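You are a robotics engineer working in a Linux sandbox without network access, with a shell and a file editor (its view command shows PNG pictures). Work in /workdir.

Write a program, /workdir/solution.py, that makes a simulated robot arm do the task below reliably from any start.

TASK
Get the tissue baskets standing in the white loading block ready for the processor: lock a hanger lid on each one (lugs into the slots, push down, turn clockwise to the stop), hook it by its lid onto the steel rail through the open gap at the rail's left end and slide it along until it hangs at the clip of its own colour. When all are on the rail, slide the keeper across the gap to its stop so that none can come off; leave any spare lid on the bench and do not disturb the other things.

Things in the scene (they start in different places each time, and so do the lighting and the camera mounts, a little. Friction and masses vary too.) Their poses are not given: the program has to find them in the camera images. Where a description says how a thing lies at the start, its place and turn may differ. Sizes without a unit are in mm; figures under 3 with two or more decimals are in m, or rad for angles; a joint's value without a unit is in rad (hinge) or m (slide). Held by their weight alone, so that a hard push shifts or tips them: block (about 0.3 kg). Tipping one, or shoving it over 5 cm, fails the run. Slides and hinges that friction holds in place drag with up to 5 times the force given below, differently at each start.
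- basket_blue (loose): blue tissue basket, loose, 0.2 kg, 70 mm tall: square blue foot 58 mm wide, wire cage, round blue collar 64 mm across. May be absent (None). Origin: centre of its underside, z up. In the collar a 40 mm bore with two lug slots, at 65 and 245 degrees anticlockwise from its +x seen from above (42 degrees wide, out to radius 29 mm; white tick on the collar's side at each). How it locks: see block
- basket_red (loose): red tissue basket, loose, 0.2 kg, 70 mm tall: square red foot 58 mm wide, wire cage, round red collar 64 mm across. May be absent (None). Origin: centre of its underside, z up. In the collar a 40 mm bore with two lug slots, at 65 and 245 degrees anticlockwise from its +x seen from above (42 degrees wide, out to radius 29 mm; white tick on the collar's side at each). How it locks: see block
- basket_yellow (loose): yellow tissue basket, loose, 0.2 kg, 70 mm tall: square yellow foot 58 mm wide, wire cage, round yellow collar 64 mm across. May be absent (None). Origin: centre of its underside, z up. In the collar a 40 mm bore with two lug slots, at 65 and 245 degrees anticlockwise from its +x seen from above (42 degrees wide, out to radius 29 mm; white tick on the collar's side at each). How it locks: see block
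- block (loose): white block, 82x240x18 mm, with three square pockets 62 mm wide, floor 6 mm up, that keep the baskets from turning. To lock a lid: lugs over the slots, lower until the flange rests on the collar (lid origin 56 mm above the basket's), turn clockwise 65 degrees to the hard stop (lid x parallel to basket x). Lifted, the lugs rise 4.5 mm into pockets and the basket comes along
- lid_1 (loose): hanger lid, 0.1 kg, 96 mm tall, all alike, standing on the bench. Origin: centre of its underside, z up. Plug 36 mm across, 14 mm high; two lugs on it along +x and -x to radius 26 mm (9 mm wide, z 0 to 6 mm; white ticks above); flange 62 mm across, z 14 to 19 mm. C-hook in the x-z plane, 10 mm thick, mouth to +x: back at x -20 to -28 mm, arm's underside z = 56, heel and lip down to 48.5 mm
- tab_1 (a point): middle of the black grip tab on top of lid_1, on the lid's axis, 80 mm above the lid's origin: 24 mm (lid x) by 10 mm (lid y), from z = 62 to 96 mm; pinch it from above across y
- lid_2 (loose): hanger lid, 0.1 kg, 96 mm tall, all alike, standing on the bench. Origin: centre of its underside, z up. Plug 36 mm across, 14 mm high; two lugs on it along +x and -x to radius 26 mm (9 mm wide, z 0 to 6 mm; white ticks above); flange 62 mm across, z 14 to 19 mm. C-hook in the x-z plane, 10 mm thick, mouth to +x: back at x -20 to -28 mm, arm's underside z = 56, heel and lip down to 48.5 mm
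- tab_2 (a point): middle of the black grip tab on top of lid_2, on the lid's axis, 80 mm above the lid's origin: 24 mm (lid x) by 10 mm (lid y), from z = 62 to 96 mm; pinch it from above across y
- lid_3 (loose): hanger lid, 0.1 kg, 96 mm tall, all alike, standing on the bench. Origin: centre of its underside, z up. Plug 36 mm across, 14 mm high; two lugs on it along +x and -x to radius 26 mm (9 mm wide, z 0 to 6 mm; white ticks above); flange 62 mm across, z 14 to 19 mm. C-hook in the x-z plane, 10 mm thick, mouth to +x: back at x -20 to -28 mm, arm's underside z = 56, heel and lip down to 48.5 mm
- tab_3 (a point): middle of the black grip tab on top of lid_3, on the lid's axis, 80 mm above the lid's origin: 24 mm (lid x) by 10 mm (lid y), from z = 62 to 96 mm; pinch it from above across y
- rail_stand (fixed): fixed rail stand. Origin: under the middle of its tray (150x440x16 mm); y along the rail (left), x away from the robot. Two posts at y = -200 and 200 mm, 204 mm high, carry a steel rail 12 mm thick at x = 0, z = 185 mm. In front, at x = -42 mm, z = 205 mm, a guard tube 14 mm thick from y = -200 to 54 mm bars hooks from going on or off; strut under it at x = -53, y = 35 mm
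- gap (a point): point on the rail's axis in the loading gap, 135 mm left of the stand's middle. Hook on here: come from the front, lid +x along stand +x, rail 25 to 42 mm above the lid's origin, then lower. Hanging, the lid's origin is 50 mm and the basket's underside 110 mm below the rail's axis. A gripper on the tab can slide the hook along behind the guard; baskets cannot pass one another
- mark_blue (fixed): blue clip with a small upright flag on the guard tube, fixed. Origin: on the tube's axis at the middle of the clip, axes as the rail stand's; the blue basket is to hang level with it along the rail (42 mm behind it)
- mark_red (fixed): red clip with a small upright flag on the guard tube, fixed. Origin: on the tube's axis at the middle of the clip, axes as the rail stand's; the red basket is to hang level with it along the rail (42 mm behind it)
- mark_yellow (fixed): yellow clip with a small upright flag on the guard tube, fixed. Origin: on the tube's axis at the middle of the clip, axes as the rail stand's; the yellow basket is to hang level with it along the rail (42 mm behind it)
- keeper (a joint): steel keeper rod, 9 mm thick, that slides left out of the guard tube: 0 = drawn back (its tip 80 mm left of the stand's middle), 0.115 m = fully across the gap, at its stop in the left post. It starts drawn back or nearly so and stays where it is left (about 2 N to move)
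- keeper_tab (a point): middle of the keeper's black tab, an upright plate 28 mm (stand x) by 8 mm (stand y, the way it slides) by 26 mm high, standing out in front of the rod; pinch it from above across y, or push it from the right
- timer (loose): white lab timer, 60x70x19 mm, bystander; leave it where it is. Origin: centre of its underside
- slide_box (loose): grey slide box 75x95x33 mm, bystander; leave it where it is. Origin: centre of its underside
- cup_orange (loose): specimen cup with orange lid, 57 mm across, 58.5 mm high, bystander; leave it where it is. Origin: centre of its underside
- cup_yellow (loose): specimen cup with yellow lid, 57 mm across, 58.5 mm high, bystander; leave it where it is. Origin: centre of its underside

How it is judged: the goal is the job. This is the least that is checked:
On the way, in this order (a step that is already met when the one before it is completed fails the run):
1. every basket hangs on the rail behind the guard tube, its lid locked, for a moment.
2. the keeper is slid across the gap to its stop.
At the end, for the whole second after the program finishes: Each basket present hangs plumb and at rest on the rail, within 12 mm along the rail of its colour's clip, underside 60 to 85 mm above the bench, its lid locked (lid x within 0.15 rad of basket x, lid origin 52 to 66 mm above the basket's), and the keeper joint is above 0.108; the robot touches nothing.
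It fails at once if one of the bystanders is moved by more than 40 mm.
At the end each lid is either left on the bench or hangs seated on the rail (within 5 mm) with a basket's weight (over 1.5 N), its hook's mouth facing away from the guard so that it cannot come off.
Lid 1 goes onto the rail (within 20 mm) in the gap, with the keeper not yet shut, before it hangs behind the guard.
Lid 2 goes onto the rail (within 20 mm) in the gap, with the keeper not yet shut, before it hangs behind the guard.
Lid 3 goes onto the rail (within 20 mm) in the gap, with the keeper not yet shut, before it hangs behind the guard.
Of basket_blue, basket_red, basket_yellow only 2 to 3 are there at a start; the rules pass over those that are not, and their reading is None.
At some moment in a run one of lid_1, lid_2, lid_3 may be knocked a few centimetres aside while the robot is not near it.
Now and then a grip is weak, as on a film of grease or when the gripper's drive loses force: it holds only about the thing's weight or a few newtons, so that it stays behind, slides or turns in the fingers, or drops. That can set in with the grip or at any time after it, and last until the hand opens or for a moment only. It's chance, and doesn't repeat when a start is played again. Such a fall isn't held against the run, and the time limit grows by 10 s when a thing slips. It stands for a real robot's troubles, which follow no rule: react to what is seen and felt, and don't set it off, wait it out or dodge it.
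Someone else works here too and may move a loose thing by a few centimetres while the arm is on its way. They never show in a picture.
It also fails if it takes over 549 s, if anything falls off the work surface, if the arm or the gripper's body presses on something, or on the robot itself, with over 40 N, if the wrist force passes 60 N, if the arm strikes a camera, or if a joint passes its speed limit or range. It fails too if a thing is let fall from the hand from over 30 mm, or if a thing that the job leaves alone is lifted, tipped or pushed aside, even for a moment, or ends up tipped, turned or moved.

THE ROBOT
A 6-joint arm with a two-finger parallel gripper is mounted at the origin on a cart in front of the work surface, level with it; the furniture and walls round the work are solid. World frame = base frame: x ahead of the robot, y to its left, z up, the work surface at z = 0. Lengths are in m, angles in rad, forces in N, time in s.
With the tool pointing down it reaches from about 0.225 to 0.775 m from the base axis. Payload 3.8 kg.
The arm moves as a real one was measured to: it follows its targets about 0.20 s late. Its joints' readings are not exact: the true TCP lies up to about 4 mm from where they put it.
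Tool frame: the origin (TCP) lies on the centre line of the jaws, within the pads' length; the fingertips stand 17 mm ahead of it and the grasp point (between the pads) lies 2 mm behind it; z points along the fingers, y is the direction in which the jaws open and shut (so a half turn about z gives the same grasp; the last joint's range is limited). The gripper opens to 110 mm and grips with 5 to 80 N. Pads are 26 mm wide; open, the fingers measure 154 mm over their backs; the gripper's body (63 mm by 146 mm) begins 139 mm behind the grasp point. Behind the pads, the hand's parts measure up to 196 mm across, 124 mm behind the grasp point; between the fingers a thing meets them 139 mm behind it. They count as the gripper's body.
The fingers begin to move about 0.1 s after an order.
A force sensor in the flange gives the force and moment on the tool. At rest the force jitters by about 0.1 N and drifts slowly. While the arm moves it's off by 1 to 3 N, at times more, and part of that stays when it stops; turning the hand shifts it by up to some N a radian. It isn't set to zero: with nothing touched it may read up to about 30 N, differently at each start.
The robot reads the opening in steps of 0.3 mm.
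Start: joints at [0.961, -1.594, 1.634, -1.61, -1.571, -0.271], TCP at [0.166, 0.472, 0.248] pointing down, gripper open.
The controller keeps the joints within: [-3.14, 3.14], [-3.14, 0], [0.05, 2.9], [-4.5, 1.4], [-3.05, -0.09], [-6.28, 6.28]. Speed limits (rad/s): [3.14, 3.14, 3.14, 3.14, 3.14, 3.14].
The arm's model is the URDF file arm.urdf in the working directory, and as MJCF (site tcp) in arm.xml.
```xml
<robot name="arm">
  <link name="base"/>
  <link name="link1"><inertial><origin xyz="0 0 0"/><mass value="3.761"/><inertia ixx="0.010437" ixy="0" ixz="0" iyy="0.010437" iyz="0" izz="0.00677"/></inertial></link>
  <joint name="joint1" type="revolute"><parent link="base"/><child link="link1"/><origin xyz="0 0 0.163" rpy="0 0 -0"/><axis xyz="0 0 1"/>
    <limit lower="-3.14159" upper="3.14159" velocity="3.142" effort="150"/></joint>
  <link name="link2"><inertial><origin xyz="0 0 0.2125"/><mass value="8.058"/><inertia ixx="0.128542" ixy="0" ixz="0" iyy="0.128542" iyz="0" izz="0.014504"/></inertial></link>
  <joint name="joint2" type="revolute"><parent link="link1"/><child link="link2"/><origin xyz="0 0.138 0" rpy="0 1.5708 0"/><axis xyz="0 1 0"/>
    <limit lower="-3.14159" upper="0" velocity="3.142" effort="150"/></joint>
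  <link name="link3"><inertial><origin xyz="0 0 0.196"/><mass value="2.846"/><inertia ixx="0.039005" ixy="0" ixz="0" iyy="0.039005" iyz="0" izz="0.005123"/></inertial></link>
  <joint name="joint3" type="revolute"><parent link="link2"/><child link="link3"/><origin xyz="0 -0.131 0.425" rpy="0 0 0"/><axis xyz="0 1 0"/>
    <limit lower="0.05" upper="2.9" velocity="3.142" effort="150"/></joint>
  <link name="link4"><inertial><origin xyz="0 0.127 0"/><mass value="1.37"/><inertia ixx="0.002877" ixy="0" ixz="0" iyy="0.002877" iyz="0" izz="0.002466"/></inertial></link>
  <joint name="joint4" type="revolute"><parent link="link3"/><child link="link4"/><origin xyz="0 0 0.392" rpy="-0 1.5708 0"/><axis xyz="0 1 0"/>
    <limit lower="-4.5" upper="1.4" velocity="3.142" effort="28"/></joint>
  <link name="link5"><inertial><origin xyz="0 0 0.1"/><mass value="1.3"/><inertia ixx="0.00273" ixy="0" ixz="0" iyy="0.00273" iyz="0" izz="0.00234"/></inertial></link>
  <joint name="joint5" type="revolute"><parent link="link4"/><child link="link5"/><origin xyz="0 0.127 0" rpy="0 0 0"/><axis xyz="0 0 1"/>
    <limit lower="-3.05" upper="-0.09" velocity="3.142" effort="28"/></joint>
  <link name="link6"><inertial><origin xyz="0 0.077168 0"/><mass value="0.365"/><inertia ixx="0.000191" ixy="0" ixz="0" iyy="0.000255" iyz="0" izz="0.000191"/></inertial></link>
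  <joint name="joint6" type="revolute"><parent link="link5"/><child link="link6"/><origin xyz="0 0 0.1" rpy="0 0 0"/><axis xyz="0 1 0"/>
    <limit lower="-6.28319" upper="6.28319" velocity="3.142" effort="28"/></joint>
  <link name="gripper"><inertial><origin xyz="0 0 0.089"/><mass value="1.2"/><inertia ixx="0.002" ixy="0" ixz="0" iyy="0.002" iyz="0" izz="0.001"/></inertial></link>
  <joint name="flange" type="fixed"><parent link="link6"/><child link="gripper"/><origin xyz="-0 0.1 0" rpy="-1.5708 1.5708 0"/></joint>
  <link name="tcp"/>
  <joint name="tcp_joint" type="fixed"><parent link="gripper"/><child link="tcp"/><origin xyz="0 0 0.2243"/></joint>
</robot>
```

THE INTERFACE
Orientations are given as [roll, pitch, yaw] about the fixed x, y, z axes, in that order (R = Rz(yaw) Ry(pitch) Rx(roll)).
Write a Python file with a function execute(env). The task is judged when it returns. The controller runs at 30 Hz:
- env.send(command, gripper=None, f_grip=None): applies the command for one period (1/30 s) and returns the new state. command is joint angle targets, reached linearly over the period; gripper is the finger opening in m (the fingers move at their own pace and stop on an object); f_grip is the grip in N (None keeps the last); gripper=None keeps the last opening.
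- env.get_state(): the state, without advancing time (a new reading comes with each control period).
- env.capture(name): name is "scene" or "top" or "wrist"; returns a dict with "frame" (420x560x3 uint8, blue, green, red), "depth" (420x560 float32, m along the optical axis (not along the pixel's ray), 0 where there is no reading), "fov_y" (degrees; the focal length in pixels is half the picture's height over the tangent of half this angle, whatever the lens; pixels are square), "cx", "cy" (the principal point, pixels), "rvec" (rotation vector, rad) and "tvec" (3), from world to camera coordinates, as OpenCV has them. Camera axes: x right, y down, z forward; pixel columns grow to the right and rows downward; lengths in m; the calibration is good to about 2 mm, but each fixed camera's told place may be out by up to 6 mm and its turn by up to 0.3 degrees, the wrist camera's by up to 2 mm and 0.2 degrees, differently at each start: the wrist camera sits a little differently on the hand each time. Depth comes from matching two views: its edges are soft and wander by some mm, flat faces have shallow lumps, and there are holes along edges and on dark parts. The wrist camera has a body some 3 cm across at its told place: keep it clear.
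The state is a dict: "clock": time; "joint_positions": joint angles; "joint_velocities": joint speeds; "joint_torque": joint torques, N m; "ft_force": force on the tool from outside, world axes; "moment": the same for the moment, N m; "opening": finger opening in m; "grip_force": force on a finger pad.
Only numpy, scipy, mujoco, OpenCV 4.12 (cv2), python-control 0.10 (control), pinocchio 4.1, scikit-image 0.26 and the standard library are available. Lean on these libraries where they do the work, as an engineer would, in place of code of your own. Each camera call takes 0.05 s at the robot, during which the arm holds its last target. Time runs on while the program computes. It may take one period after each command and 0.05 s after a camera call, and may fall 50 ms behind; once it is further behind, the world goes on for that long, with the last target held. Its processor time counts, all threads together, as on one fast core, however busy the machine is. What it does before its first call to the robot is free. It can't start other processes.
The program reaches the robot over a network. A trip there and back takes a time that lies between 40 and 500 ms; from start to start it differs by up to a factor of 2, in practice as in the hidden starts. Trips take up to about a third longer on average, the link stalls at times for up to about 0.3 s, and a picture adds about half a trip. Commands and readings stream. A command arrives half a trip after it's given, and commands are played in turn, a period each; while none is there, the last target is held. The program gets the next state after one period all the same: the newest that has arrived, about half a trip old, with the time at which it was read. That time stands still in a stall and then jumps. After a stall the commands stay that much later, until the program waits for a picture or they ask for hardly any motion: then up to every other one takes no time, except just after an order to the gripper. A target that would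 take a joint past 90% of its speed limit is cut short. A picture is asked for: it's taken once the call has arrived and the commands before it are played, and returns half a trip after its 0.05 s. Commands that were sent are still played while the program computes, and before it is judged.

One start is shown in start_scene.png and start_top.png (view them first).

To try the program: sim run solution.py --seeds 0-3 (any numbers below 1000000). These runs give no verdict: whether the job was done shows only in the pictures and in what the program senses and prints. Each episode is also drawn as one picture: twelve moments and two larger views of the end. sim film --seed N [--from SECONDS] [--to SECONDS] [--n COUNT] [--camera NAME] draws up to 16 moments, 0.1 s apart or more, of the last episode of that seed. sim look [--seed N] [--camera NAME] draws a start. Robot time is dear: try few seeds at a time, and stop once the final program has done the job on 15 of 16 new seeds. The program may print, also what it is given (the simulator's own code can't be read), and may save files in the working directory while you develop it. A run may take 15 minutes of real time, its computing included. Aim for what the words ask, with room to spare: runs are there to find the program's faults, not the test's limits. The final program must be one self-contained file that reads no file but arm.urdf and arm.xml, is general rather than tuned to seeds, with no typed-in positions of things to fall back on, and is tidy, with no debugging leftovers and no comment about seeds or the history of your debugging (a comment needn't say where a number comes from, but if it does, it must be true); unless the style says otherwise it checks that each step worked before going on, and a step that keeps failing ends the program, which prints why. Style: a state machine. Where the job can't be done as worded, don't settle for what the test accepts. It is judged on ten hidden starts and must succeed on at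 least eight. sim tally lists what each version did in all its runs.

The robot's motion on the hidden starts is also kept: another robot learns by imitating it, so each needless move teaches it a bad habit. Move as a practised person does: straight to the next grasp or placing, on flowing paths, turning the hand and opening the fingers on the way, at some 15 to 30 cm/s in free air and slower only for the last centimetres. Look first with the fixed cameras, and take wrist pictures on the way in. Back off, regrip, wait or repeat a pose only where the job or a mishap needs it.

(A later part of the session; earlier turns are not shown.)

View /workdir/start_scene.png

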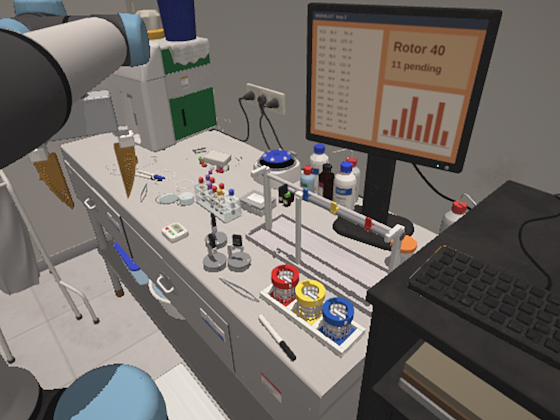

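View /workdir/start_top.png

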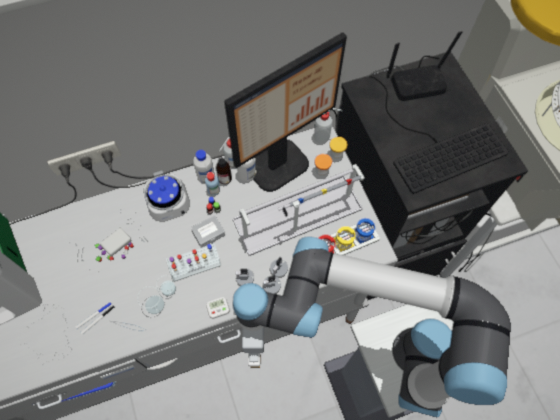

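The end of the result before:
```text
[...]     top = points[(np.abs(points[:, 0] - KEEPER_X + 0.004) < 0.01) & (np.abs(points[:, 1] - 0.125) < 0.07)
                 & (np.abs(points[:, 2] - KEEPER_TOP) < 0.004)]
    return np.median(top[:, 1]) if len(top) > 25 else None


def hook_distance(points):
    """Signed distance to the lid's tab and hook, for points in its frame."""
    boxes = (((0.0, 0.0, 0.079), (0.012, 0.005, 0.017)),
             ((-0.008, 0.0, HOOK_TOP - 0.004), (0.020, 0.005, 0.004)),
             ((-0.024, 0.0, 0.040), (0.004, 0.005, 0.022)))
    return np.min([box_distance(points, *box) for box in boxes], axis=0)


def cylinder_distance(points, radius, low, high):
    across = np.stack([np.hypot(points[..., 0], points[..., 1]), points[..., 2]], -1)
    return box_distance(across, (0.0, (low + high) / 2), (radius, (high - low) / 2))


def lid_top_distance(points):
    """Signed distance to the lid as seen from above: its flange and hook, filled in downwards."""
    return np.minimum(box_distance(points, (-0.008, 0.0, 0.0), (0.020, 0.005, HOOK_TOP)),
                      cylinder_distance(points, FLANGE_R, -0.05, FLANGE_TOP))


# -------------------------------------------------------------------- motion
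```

```bash
cd /workdir && wc -l solution.py && cmp solution.py dev/full.py; sim run solution.py --seeds 12,15 2>&1 | tail -60
```

```bash
cd /workdir && cat solution.py | head -560
```

```text
1255 solution.py
seed 12: ran (69.63 s, 0.12 s of it while the program computed)
  peaks (forces smoothed over 0.04 s; joint_speed as a share of its limit): {'wrist_N': 14.44, 'joint_speed': 0.63}; upsets: ['lid_1 knocked at 22.3 s']
  printed:
    Done: every basket hangs at its clip and the keeper is shut.
seed 15: ran (66.28 s, 0.17 s of it while the program computed)
  peaks (forces smoothed over 0.04 s; joint_speed as a share of its limit): {'wrist_N': 19.56, 'joint_speed': 0.54}; upsets: ['lid_3 knocked at 48.9 s']
  printed:
    Done: every basket hangs at its clip and the keeper is shut.
seed 12 drawn, picture: /workdir/pics/film_52_12.png
seed 15 drawn, picture: /workdir/pics/film_52_15.png
2 run
```

```text
"""Lock hanger lids on the tissue baskets, hang each at its clip on the rail and shut the keeper.

The scene camera gives the layout, and a wrist picture on the way in to each contact gives the
exact poses. `Job` is the state machine: each state checks its result and returns the next one.
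"""
import collections
import itertools

import cv2
import mujoco
import numpy as np
from scipy import ndimage
from scipy.optimize import least_squares
from scipy.stats import theilslopes

cv2.setNumThreads(1)

# ------------------------------------------------------------------ geometry
# A pose is the array (x, y, z, yaw). The hand points down; its yaw is that of tool x.

COLOURS = ("red", "yellow", "blue")
FLANGE_R, FLANGE_TOP = 0.031, 0.019
HOOK_TOP = 0.064
COLLAR_R, BORE_R, SLOT_R = 0.032, 0.020, 0.029
COLLAR_TOP = 0.076                  # above the bench, standing in the block
FOOT_DROP = 0.056                   # top of a lifted basket's foot below its lid's origin
SEAT_DEPTH = 0.014                  # seated lid's origin below the collar's top
SLOT_ANGLE, SLOT_HALF = np.radians(65), np.radians(21)
RAIL_Z, RAIL_R = 0.185, 0.006
GUARD_X, GUARD_Z, GUARD_R = -0.042, 0.205, 0.007
CLIP_WIDTH = 0.014
GAP_Y = 0.135
HANG_Z = RAIL_Z - 0.050             # hanging lid's origin
KEEPER_X, KEEPER_TOP = -0.056, 0.220
KEEPER_OPEN_Y, KEEPER_TRAVEL = 0.065, 0.115


def wrap(angle, period=2 * np.pi):
    return (angle + period / 2) % period - period / 2


def rot_z(yaw):
    c, s = np.cos(yaw), np.sin(yaw)
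    return np.array([[c, -s, 0.0], [s, c, 0.0], [0.0, 0.0, 1.0]])


def rot_y(tilt):
    c, s = np.cos(tilt), np.sin(tilt)
    return np.array([[c, 0.0, s], [0.0, 1.0, 0.0], [-s, 0.0, c]])


def to_world(pose, points):
    return np.asarray(points) @ rot_z(pose[3]).T + pose[:3]


def to_local(pose, points):
    return (np.asarray(points) - pose[:3]) @ rot_z(pose[3])


def offset(pose, x=0.0, y=0.0, z=0.0, yaw=0.0):
    """The pose moved along its own axes."""
    return np.r_[to_world(pose, [x, y, z]), pose[3] + yaw]


def apart(a, b):
    return np.hypot(a[0] - b[0], a[1] - b[1])


def arc(radius, angles):
    """Points on a circle about the origin, and their outward normals."""
    normals = np.c_[np.cos(angles), np.sin(angles), np.zeros(len(angles))]
    return radius * normals, normals


# ---------------------------------------------------------------- perception

HUES = {"red": (172, 7), "yellow": (21, 36), "blue": (100, 120), "finger": (9, 21)}


class View:
    """One RGB-D picture with its world points."""

    def __init__(self, shot):
        self.frame, depth = shot["frame"], shot["depth"]
        rows, cols = depth.shape
        self.focal = rows / 2 / np.tan(np.radians(shot["fov_y"]) / 2)
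        self.principal = np.array([shot["cx"], shot["cy"]])
        self.rot = cv2.Rodrigues(np.asarray(shot["rvec"], float))[0]
        self.eye = -self.rot.T @ np.asarray(shot["tvec"], float)
        self.depth = np.where(depth > 0, depth, np.nan).astype(np.float32)
        u = ((np.arange(cols) - shot["cx"]) / self.focal).astype(np.float32)
        v = ((np.arange(rows) - shot["cy"]) / self.focal).astype(np.float32)
        local = cv2.merge([u * self.depth, v[:, None] * self.depth, self.depth])
        self.points = cv2.transform(local, np.c_[self.rot.T, self.eye])
        self.hsv = cv2.cvtColor(self.frame, cv2.COLOR_BGR2HSV)
        sparse = self.points[::4, ::4, 2]
        on_bench = np.abs(sparse) < 0.014
        self.bench, self.light = 0.0, 150.0
        if on_bench.sum() > 100:
            levels = sparse[on_bench]
            counts, edges = np.histogram(levels, 28, (-0.014, 0.014))
            peak = edges[np.convolve(counts, np.ones(3), "same").argmax()]
            self.bench = float(np.median(levels[np.abs(levels - peak) < 0.004]))
            self.light = float(np.percentile(self.hsv[::4, ::4, 2][on_bench], 80))
        self.height = self.points[..., 2] - np.float32(self.bench)
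        saturation, value = self.hsv[..., 1], self.hsv[..., 2]
        self.painted = (saturation > 70) & (saturation * value.astype(np.uint16) > 24 * 255)
        self.dark = (value < 0.5 * self.light) & ~self.painted
        self.fingers = self.coloured("finger") & (saturation > 110)

    def project(self, points):
        """Pixel coordinates and depths of world points."""
        local = (np.asarray(points) - self.eye) @ self.rot.T
        return self.focal * local[..., :2] / local[..., 2:] + self.principal, local[..., 2]

    def on_plane(self, pixels, z):
        """Where the pixels' rays meet the horizontal plane at z."""
        xy = (np.asarray(pixels, float) - self.principal) / self.focal
        rays = np.concatenate([xy, np.ones_like(xy[..., :1])], -1) @ self.rot
        return self.eye + rays * (z - self.eye[2]) / rays[..., 2:]

    def sample(self, image, points, smooth=False):
        """The image's values at world points; NaN outside the picture."""
        pixels = self.project(points)[0].astype(np.float32)
        flat = pixels.reshape(-1, pixels.shape[-2], 2)
        values = cv2.remap(image.astype(np.float32, copy=False), flat, None,
                           cv2.INTER_LINEAR if smooth else cv2.INTER_NEAREST,
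                           borderValue=(np.nan,) * 4)
        return values.reshape(pixels.shape[:-1] + image.shape[2:])

    def coloured(self, colour):
        low, high = HUES[colour]
        hue = self.hsv[..., 0]
        in_band = (hue >= low) & (hue <= high) if low < high else (hue >= low) | (hue <= high)
        return in_band & self.painted


def blobs(mask, least, most=np.inf):
    """(rows, columns) of each connected patch of a fitting area."""
    count, labels, stats, _ = cv2.connectedComponentsWithStats(mask.astype(np.uint8))
    for label in range(1, count):
        left, top, width, height, area = stats[label]
        if least <= area <= most:
            rows, cols = np.nonzero(labels[top:top + height, left:left + width] == label)
            yield rows + top, cols + left


def plane_grid(centre, z, half, step):
    """A square of world points on a horizontal plane; rows run along x."""
    ticks = np.arange(-round(half / step), round(half / step) + 1) * step
    x, y = np.meshgrid(centre[0] + ticks, centre[1] + ticks, indexing="ij")
    return np.dstack([x, y, np.full_like(x, z)])


def best_match(evidence, template, grid):
    """Grid point at which the template correlates best with the evidence, and the score."""
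    score = cv2.matchTemplate(np.nan_to_num(evidence).astype(np.float32),
                              template.astype(np.float32), cv2.TM_CCORR)
    row, col = np.unravel_index(score.argmax(), score.shape)
    margin = len(template) // 2
    return grid[row + margin, col + margin], score.max() / template[template > 0].sum()


def fit_edges(view, pose, points, normals, turn):
    """Refine a flat outline's pose on the picture's colour edges.

    Returns the pose and the share of the outline that was found."""
    image = view.frame.astype(np.float32)
    pose, found = pose.copy(), 0.0
    for reach in (0.003, 0.0015):
        steps = np.arange(-reach - 0.0005, reach + 0.0006, 0.00025)
        probes = to_world(pose, points[:, None] + steps[:, None] * normals[:, None])
        profile = np.nan_to_num(view.sample(image, probes, smooth=True))
        contrast = np.linalg.norm(profile[:, 4:] - profile[:, :-4], axis=-1)
        peak = contrast.argmax(1)
        near = np.abs(np.arange(contrast.shape[1]) - peak[:, None]) <= 2
        weight = near * contrast ** 2 + 1e-9
        shift = (weight * steps[2:-2]).sum(1) / weight.sum(1)
        good = (contrast.max(1) > 10) & (peak > 0) & (peak < contrast.shape[1] - 1)
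        if good.sum() < 10:
            return pose, 0.0
        lever = np.cross(points, normals)[:, 2] / 0.025 * turn
        design = np.c_[normals[:, :2], lever][good]
        fit = least_squares(lambda p: np.r_[design @ p - shift[good], 0.1 * p], np.zeros(3),
                            lambda p: np.r_[design, 0.1 * np.eye(3)], loss="cauchy", f_scale=0.0004)
        pose = offset(pose, fit.x[0], fit.x[1], yaw=fit.x[2] / 0.025)
        found = np.sum(np.abs(fit.fun[:-3]) < 0.0007) / len(points)
    return pose, found


def unhidden(view, pose, points, normals):
    """The part of an outline that nothing nearer to the camera covers."""
    clear = np.ones(len(points), bool)
    for side in (-0.003, 0.003):
        probes = to_world(pose, points + side * normals)
        clear &= ~(view.sample(view.points[..., 2], probes) > pose[2] + 0.012)
        clear &= np.isfinite(view.sample(view.hsv[..., 2], probes))
    return points[clear], normals[clear]


# The stand: bars along y as (x, z, radius, from y, to y), boxes as (centre, half size).
STAND_BARS = ((0.0, RAIL_Z, RAIL_R, -0.2, 0.2), (GUARD_X, GUARD_Z, GUARD_R, -0.2, 0.054))
STAND_BOXES = (((0.0, 0.2, 0.102), (0.008, 0.007, 0.102)),
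               ((0.0, -0.2, 0.102), (0.008, 0.007, 0.102)),
               ((-0.023, 0.2, 0.205), (0.028, 0.007, 0.007)),
               ((-0.023, -0.2, 0.205), (0.028, 0.007, 0.007)),
               ((-0.053, 0.035, 0.105), (0.006, 0.007, 0.105)))


def box_distance(points, centre, half):
    excess = np.abs(points - centre) - half
    return np.linalg.norm(np.maximum(excess, 0), axis=-1) + np.minimum(excess.max(-1), 0)


def stand_distance(points):
    """Signed distance to the stand's bars and posts, for points in its frame."""
    x, y, z = points.T
    parts = [np.hypot(np.hypot(x - bx, z - bz), y - np.clip(y, y0, y1)) - radius
             for bx, bz, radius, y0, y1 in STAND_BARS]
    return np.min(parts + [box_distance(points, *box) for box in STAND_BOXES], axis=0)


def fit_stand(view, guess, reach, spread, noise):
    """Fit the stand to the depth points near a guess that is good to about `spread`.

    Returns the pose and the share of those points that lie on it."""
    level = (view.height > 0.11) & (view.height < 0.216) & ~view.painted
    points = view.points[level].astype(float)
    x, y, z = to_local(guess, points).T
    hanging = (x > -0.04) & (np.abs(y) < 0.18) & (z < 0.172)
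    points = points[(np.abs(x + 0.03) < 0.06) & (np.abs(y) < 0.24) & ~hanging]
    points = points[::len(points) // 3000 + 1]
    points = points[stand_distance(to_local(guess, points)) < reach]
    points = points[::len(points) // 700 + 1]
    if len(points) < 100:
        return guess, 0.0

    def residuals(pose):
        return np.r_[stand_distance(to_local(pose, points)) / noise, (pose - guess) / spread]

    starts = [offset(guess, x=x) for x in np.arange(-reach, reach, 0.003) * 0.8]
    start = min(starts, key=lambda pose: np.minimum(np.abs(residuals(pose)), 3).sum())
    fit = least_squares(residuals, start, loss="cauchy", x_scale=spread, xtol=1e-5, max_nfev=25,
                        bounds=(guess - 3 * spread, guess + 3 * spread))
    return fit.x, np.mean(np.abs(fit.fun[:-4]) < 2)


def find_clips(view):
    """World positions of the three clips: a row of small coloured things at the guard's height."""
    options = []
    for colour in COLOURS:
        mask = view.coloured(colour) & (np.abs(view.height - GUARD_Z - 0.005) < 0.025)
        spots = []
        for rows, cols in blobs(cv2.dilate(mask.astype(np.uint8), np.ones((3, 3))), 25, 400):
            spots.append(view.on_plane([cols.mean(), rows.mean()], view.bench + GUARD_Z + 0.005))
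        options.append(spots)
    best, best_bend = None, 0.02
    for triple in itertools.product(*options):
        right, middle, left = sorted(triple, key=lambda p: p[1])
        along = (left - right) / np.linalg.norm(left - right)
        bend = np.linalg.norm(np.cross(middle - right, along))
        gaps = apart(right, middle), apart(middle, left)
        if bend < best_bend and min(gaps) > 0.05 and sum(gaps) < 0.26:
            best, best_bend = dict(zip(COLOURS, triple)), bend
    return best


def find_stand(view):
    """The stand's pose and each clip's place along it, from a fixed camera."""
    clips = find_clips(view)
    if clips is None:
        return None
    right, _, left = sorted(clips.values(), key=lambda p: p[1])
    yaw = np.arctan2(right[0] - left[0], left[1] - right[1])
    at_clip = offset(np.r_[left[:2], view.bench, yaw], x=-GUARD_X + 0.002)
    points = view.points[(view.height > 0.06) & (view.height < 0.17)]
    points = points[np.linalg.norm(points[:, :2] - at_clip[:2], axis=1) < 0.35]
    guesses = [offset(at_clip, y=y) for y in np.arange(-0.05, 0.08, 0.005)]
    guess = max(guesses, key=lambda g: np.sum(np.abs(stand_distance(to_local(g, points))) < 0.006))
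    stand, support = fit_stand(view, guess, 0.015, np.array([0.005, 0.01, 0.003, 0.02]), 0.003)
    if support < 0.4:
        return None
    return stand, {colour: clip_place(view, stand, colour) or to_local(stand, spot)[1]
                   for colour, spot in clips.items()}


def find_basket(view, colour, near, reach):
    """Rough position of the basket's collar top within `reach` of a place, or None."""
    step, z = 0.002, view.bench + COLLAR_TOP
    grid = plane_grid(near, z, reach + 0.04, step)
    face = view.coloured(colour) & ~(np.abs(view.height - COLLAR_TOP) > 0.016)
    radius = np.linalg.norm(plane_grid((0, 0), 0, 0.04, step), axis=-1)
    ring = 1.0 * ((radius > BORE_R) & (radius < COLLAR_R)) - (radius < 0.014) - 0.3 * (radius > 0.036)
    spot, score = best_match(view.sample(face, grid), ring, grid)
    return spot if score > 0.35 else None


def collar_outline():
    """Edges of the collar's top face about its centre: points and normals."""
    parts = [arc(COLLAR_R, np.radians(np.arange(0, 360, 5)))]
    for slot in (SLOT_ANGLE, SLOT_ANGLE + np.pi):
        parts.append(arc(BORE_R, slot + np.radians(np.arange(28, 153, 6))))
        for angle in (slot - SLOT_HALF, slot + SLOT_HALF):
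            radial, tangent = rot_z(angle).T[:2]
            radii = np.linspace(BORE_R + 0.0015, SLOT_R - 0.0015, 8)
            parts.append((radii[:, None] * radial, np.tile(tangent, (len(radii), 1))))
    return np.vstack([p for p, _ in parts]), np.vstack([n for _, n in parts])


def measure_basket(view, colour, near, facing):
    """Pose of the collar's top from a close picture; of its two yaws, the one nearer `facing`."""
    spot = find_basket(view, colour, near, 0.07)
    if spot is None:
        return None
    heights = view.sample(view.points[..., 2], spot + arc(0.026, np.arange(0, 6.28, 0.05))[0])
    heights = heights[np.abs(heights - spot[2]) < 0.006]
    if len(heights) < 30:
        return None
    z = float(np.median(heights))
    grid = plane_grid(spot, z, 0.039, 0.001)
    face = np.abs(view.points[..., 2] - z) < 0.003
    radius = np.linalg.norm(plane_grid((0, 0), 0, 0.035, 0.001), axis=-1)
    ring = np.where((radius > BORE_R) & (radius < COLLAR_R), 1.0, -1.0 * (radius < 0.035))
    centre, _ = best_match(view.sample(face, grid) - 0.5, ring, grid)
    bearings = np.radians(np.arange(0, 360, 3))
    band = centre + np.array([arc(r, bearings)[0] for r in (0.023, 0.0245, 0.026)])
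    sunk = (view.sample(view.points[..., 2], band) < z - 0.003).mean(0)
    slot = np.angle(np.sum(sunk * np.exp(2j * bearings))) / 2
    pose = np.r_[centre, facing + wrap(slot - SLOT_ANGLE - facing, np.pi)]
    outline = collar_outline()
    points, normals = unhidden(view, pose, *outline)
    if len(points) < 0.5 * len(outline[0]):
        return None
    pose, found = fit_edges(view, pose, points, normals, turn=True)
    return pose if found > 0.4 else None


def find_lids(view, stand, level=0.0):
    """Rough poses of the upright lids at `level` above the bench: dark tabs over grey flanges."""
    lids = []
    height = view.height - level
    tabs = view.dark & (height > 0.066) & (height < 0.108)
    area = (view.focal / np.linalg.norm(view.eye - stand[:3])) ** 2
    radius = np.linalg.norm(plane_grid((0, 0), 0, 0.044, 0.002), axis=-1)
    disc = 1.0 * (radius < FLANGE_R) - 0.7 * ((radius > FLANGE_R + 0.005) & (radius < 0.044))
    for rows, cols in blobs(tabs, 2e-5 * area):
        tab = np.median(view.points[rows, cols], axis=0)
        x, y, _ = to_local(stand, tab)
        if not (-0.35 < x < -0.04 and -0.26 < y < 0.45) or any(apart(tab, lid) < 0.04 for lid in lids):
            continue
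        grid = plane_grid(tab, view.bench + level + FLANGE_TOP, 0.058, 0.002)
        rise = view.sample(height, grid) - FLANGE_TOP
        evidence = 1.0 * (np.abs(rise) < 0.008) - 1.0 * (rise < -0.011) + 0.3 * (rise > 0.011)
        spot, score = best_match(evidence, disc, grid)
        grey = np.mean(view.sample(view.painted, plane_grid(spot, spot[2], 0.02, 0.004)) == 0) > 0.7
        if score > 0.45 and grey:
            lid = np.r_[spot[:2], view.bench + level, 0.0]
            lid[3], misfit = hook_bearing(view, lid)
            if misfit < 0.0058:
                lids.append(lid)
    return lids


def points_about(view, pose, radius, low, high, most):
    """At most `most` depth points in an upright cylinder about a pose, the fingers left out."""
    rise = view.points[..., 2] - np.float32(pose[2])
    points = view.points[(rise > low) & (rise < high) & ~view.fingers]
    points = points[np.linalg.norm(points[:, :2] - pose[:2], axis=1) < radius]
    return points[::len(points) // most + 1].astype(float)


def hook_bearing(view, lid):
    """The lid's yaw, roughly, and how far the points above its flange lie from such a hook."""
    points = points_about(view, lid, 0.034, 0.04, 0.12, 200) - lid[:3]
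    if len(points) < 20:
        return 0.0, np.inf
    turns = np.radians(np.arange(-180, 180, 8))
    distances = hook_distance(np.array([points @ rot_z(yaw) for yaw in turns]))
    misfits = np.minimum(np.abs(distances), 0.012).mean(1)
    return turns[misfits.argmin()], misfits.min()


def fit_flange(view, flange):
    """Refine the centre of a flange's top on its outline, if enough of that is seen."""
    outline = unhidden(view, flange, *arc(FLANGE_R, np.radians(np.arange(0, 360, 3))))
    if len(outline[0]) < 35:
        return flange
    refined, found = fit_edges(view, flange, *outline, turn=False)
    return refined if found > 0.35 else flange


def measure_lid(view, lid):
    """Exact pose of a roughly known upright lid from a wrist picture, or None."""
    points = points_about(view, lid, 0.034, 0.04, 0.108, 300)
    face = points_about(view, lid, 0.027, FLANGE_TOP - 0.009, FLANGE_TOP + 0.009, 300)
    if len(points) < 80 or len(face) < 80:
        return None
    flange = np.r_[lid[:2], np.median(face[:, 2]), lid[3]]
    base = flange[2] - FLANGE_TOP
    fit = least_squares(lambda p: hook_distance(to_local(np.r_[p[:2], base, p[2]], points)),
                        flange[[0, 1, 3]], loss="cauchy", f_scale=0.0015,
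                        x_scale=[1, 1, 50], xtol=1e-4, max_nfev=15)
    if np.mean(np.abs(fit.fun) < 0.003) < 0.55 or apart(fit.x, flange) > 0.008:
        return None
    flange[:2] = (flange[:2] + fit.x[:2]) / 2
    return np.r_[fit_flange(view, flange)[:2], base, wrap(fit.x[2])]


def measure_held_lid(view, expected):
    """Pose and tilt (about the jaws' axis) of the lid in the fingers, or None if it is not there."""
    points = to_local(expected, points_about(view, expected, 0.05, -0.01, 0.068, 400))
    if len(points) < 150:
        return None
    pinch = np.array([0.0, 0.0, 0.08])

    def residuals(p):
        return lid_top_distance((points - pinch - p[:3]) @ rot_y(p[3]) + pinch)

    start = np.zeros(4)
    if np.mean(np.abs(residuals(start)) < 0.003) < 0.7:
        starts = [np.array([0.0, 0.0, z, tilt]) for z in np.arange(-0.024, 0.013, 0.004)
                  for tilt in np.arange(-0.36, 0.37, 0.12)]
        start = min(starts, key=lambda p: np.minimum(np.abs(residuals(p)), 0.006).sum())
    fit = least_squares(residuals, start, loss="cauchy", f_scale=0.001,
                        x_scale=[1, 1, 1, 20], xtol=1e-4, max_nfev=20)
    if np.mean(np.abs(fit.fun) < 0.002) < 0.55 or abs(fit.x[1]) > 0.006:
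        return None
    tilt = fit.x[3]
    flange = offset(expected, *(pinch + fit.x[:3] + rot_y(tilt) @ ([0, 0, FLANGE_TOP] - pinch)))
    flange = fit_flange(view, flange)
    swung = -to_local(expected, flange[:3])[0] / (pinch[2] - FLANGE_TOP)
    if abs(tilt) < 0.05 or (abs(tilt) < 0.12 and swung / tilt < 0.6):   # a real tilt swings the flange aside
        tilt = 0.0
        face = points_about(view, flange, 0.027, -0.004, 0.004, 400)
        if len(face) < 50:
            return None
        flange[:3] = view.on_plane(view.project(flange[:3])[0], np.median(face[:, 2]))
        flange = fit_flange(view, flange)
    return offset(flange, *(rot_y(tilt) @ [0, 0, -FLANGE_TOP])), tilt


def foot_turn(view, colour, lid):
    """Yaw of the basket under a held lid relative to that lid, or None if there is no basket."""
    rows, cols = np.nonzero(view.coloured(colour))
    points = to_local(lid, view.on_plane(np.c_[cols, rows], lid[2] - FOOT_DROP))
    points = points[(points[:, 0] < -0.016) & (np.linalg.norm(points, axis=1) < np.hypot(0.046, FOOT_DROP))]
    if len(points) < 40:
        return None

    def girth(yaw):
        x, y, _ = (points @ rot_z(yaw)).T
        return np.ptp(y) - 2 * x.min()

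    rough = min(np.arange(-0.7, 0.7, 0.02), key=girth)
    if abs(rough) > 0.2:
        return rough
    strips = np.arange(-0.022, 0.023, 0.002)
    front = [points[np.abs(points[:, 1] - y) < 0.001, 0].min(initial=0.0) for y in strips]
    return -np.arctan(theilslopes(front, strips).slope)


def clip_place(view, stand, colour):
    """The clip's place along the stand, or None unless it is in plain view."""
    along = np.arange(-0.19, 0.06, 0.0005)
    line = to_world(stand, np.c_[np.full_like(along, GUARD_X - 0.006), along,
                                 np.full_like(along, GUARD_Z + 0.0035)])
    seen = view.sample(view.coloured(colour), line, smooth=True) > 0.5
    seen &= ~(view.sample(view.height, line) < 0.17)
    if not 0.011 < seen.sum() * 0.0005 < 0.028 or np.ptp(along[seen]) > 0.028:
        return None
    side = np.clip((to_local(stand, view.eye)[1] - along[seen].mean()) / 0.05, -1, 1)
    return along[seen].mean() + side * (np.ptp(along[seen]) - CLIP_WIDTH) / 2   # the near end is sharp


def hanging_place(view, stand, colour):
    """Place along the stand of the hook by which a basket hangs seated on the rail, or None."""
    x, y, z = to_local(stand, view.points[view.coloured(colour)]).T
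    below = y[(np.abs(x) < 0.04) & (np.abs(y) < 0.2) & (z > 0.065) & (z < 0.16)]
    if len(below) < 20:
        return None
    near = np.mean(np.percentile(below, [5, 95]))
    points = to_local(stand, points_about(view, offset(stand, y=near), 0.05, 0.19, 0.21, 3000))
    x, y, _ = points.T
    arm = points[(np.abs(x + 0.019) < 0.005) & (np.abs(y - near) < 0.03) & (np.abs(y) < 0.18)]
    if len(arm) < 30 or abs(np.median(arm[:, 2]) - HANG_Z - HOOK_TOP) > 0.004:
        return None
    return np.median(arm[:, 1])


def basket_window(view, stand, near, low, high):
    """Mask of the pixels that can show a basket hanging near a place, between two heights."""
    corners = itertools.product((-0.035, 0.035), (near - 0.06, near + 0.06), (low, high))
    outline = cv2.convexHull(view.project(to_world(stand, list(corners)))[0].astype(np.int32))
    return cv2.fillConvexPoly(np.zeros(view.depth.shape, np.uint8), outline, 1) > 0


def collar_place(view, stand, colour, near):
    """Place along the stand of a hanging basket, from its collar's outline in a fixed camera."""
    mask = view.coloured(colour) & basket_window(view, stand, near, 0.125, 0.145)
    collar = max(blobs(mask & ~(np.abs(view.height - HANG_Z) > 0.03), 60),
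                 key=lambda blob: len(blob[0]), default=None)
    if collar is None:
        return None
    eye = to_local(stand, view.eye)
    rays = to_local(stand, view.on_plane(np.c_[collar[1], collar[0]], stand[2] + HANG_Z)) - eye
    bearing = np.mean(np.percentile(np.arctan2(rays[:, 1], rays[:, 0]), [0.5, 99.5]))
    return eye[1] - eye[0] * np.tan(bearing)


def has_moved(before, after, stand, near):
    """Whether the wire cage of a hanging basket has shifted between two fixed-camera pictures."""
    change = cv2.absdiff(before.frame, after.frame).max(axis=2)
    return np.mean(change[basket_window(after, stand, near, 0.075, 0.125)] > 0.12 * after.light) > 0.01


def keeper_place(view, stand):
    """Place of the keeper's tab along the stand, or None."""
    points = to_local(stand, view.points[view.dark & (view.height > 0.2) & (view.height < 0.23)])
    top = points[(np.abs(points[:, 0] - KEEPER_X + 0.004) < 0.01) & (np.abs(points[:, 1] - 0.125) < 0.07)
                 & (np.abs(points[:, 2] - KEEPER_TOP) < 0.004)]
    return np.median(top[:, 1]) if len(top) > 25 else None


def hook_distance(points):
    """Signed distance to the lid's tab and hook, for points in its frame."""
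    boxes = (((0.0, 0.0, 0.079), (0.012, 0.005, 0.017)),
             ((-0.008, 0.0, HOOK_TOP - 0.004), (0.020, 0.005, 0.004)),
             ((-0.024, 0.0, 0.040), (0.004, 0.005, 0.022)))
    return np.min([box_distance(points, *box) for box in boxes], axis=0)


def cylinder_distance(points, radius, low, high):
    across = np.stack([np.hypot(points[..., 0], points[..., 1]), points[..., 2]], -1)
    return box_distance(across, (0.0, (low + high) / 2), (radius, (high - low) / 2))


def lid_top_distance(points):
    """Signed distance to the lid as seen from above: its flange and hook, filled in downwards."""
    return np.minimum(box_distance(points, (-0.008, 0.0, 0.0), (0.020, 0.005, HOOK_TOP)),
                      cylinder_distance(points, FLANGE_R, -0.05, FLANGE_TOP))


# -------------------------------------------------------------------- motion
# A hand pose is (x, y, z, yaw, lean) of the TCP; it leans about the jaws' axis.

PERIOD = 1 / 30
FAST, BRISK, GENTLE, SLOW, CREEP = 0.28, 0.16, 0.08, 0.035, 0.0015      # m/s
SQUEEZE, TOUCH, BLOCKED = 15.0, 3.5, 12.0                               # N
ACCELERATION = 0.8
METRIC = np.array([1.0, 1.0, 1.0, 0.14, 0.2])   # metres of path that a unit of each coordinate counts for


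def hand_rotation(hand):
    return rot_z(hand[3]) @ rot_y(hand[4]) @ np.diag([1.0, -1.0, -1.0])


def stand_clearance(hand, opening, stand, keeper):
    """Least distance between the hand and the parts of the stand that face the robot."""
    bars = (((-0.049, -0.2, 0.21), (-0.049, 0.054, 0.21)),          # guard
            ((-0.049, -0.16, 0.228), (-0.049, 0.03, 0.228)),        # flags
```

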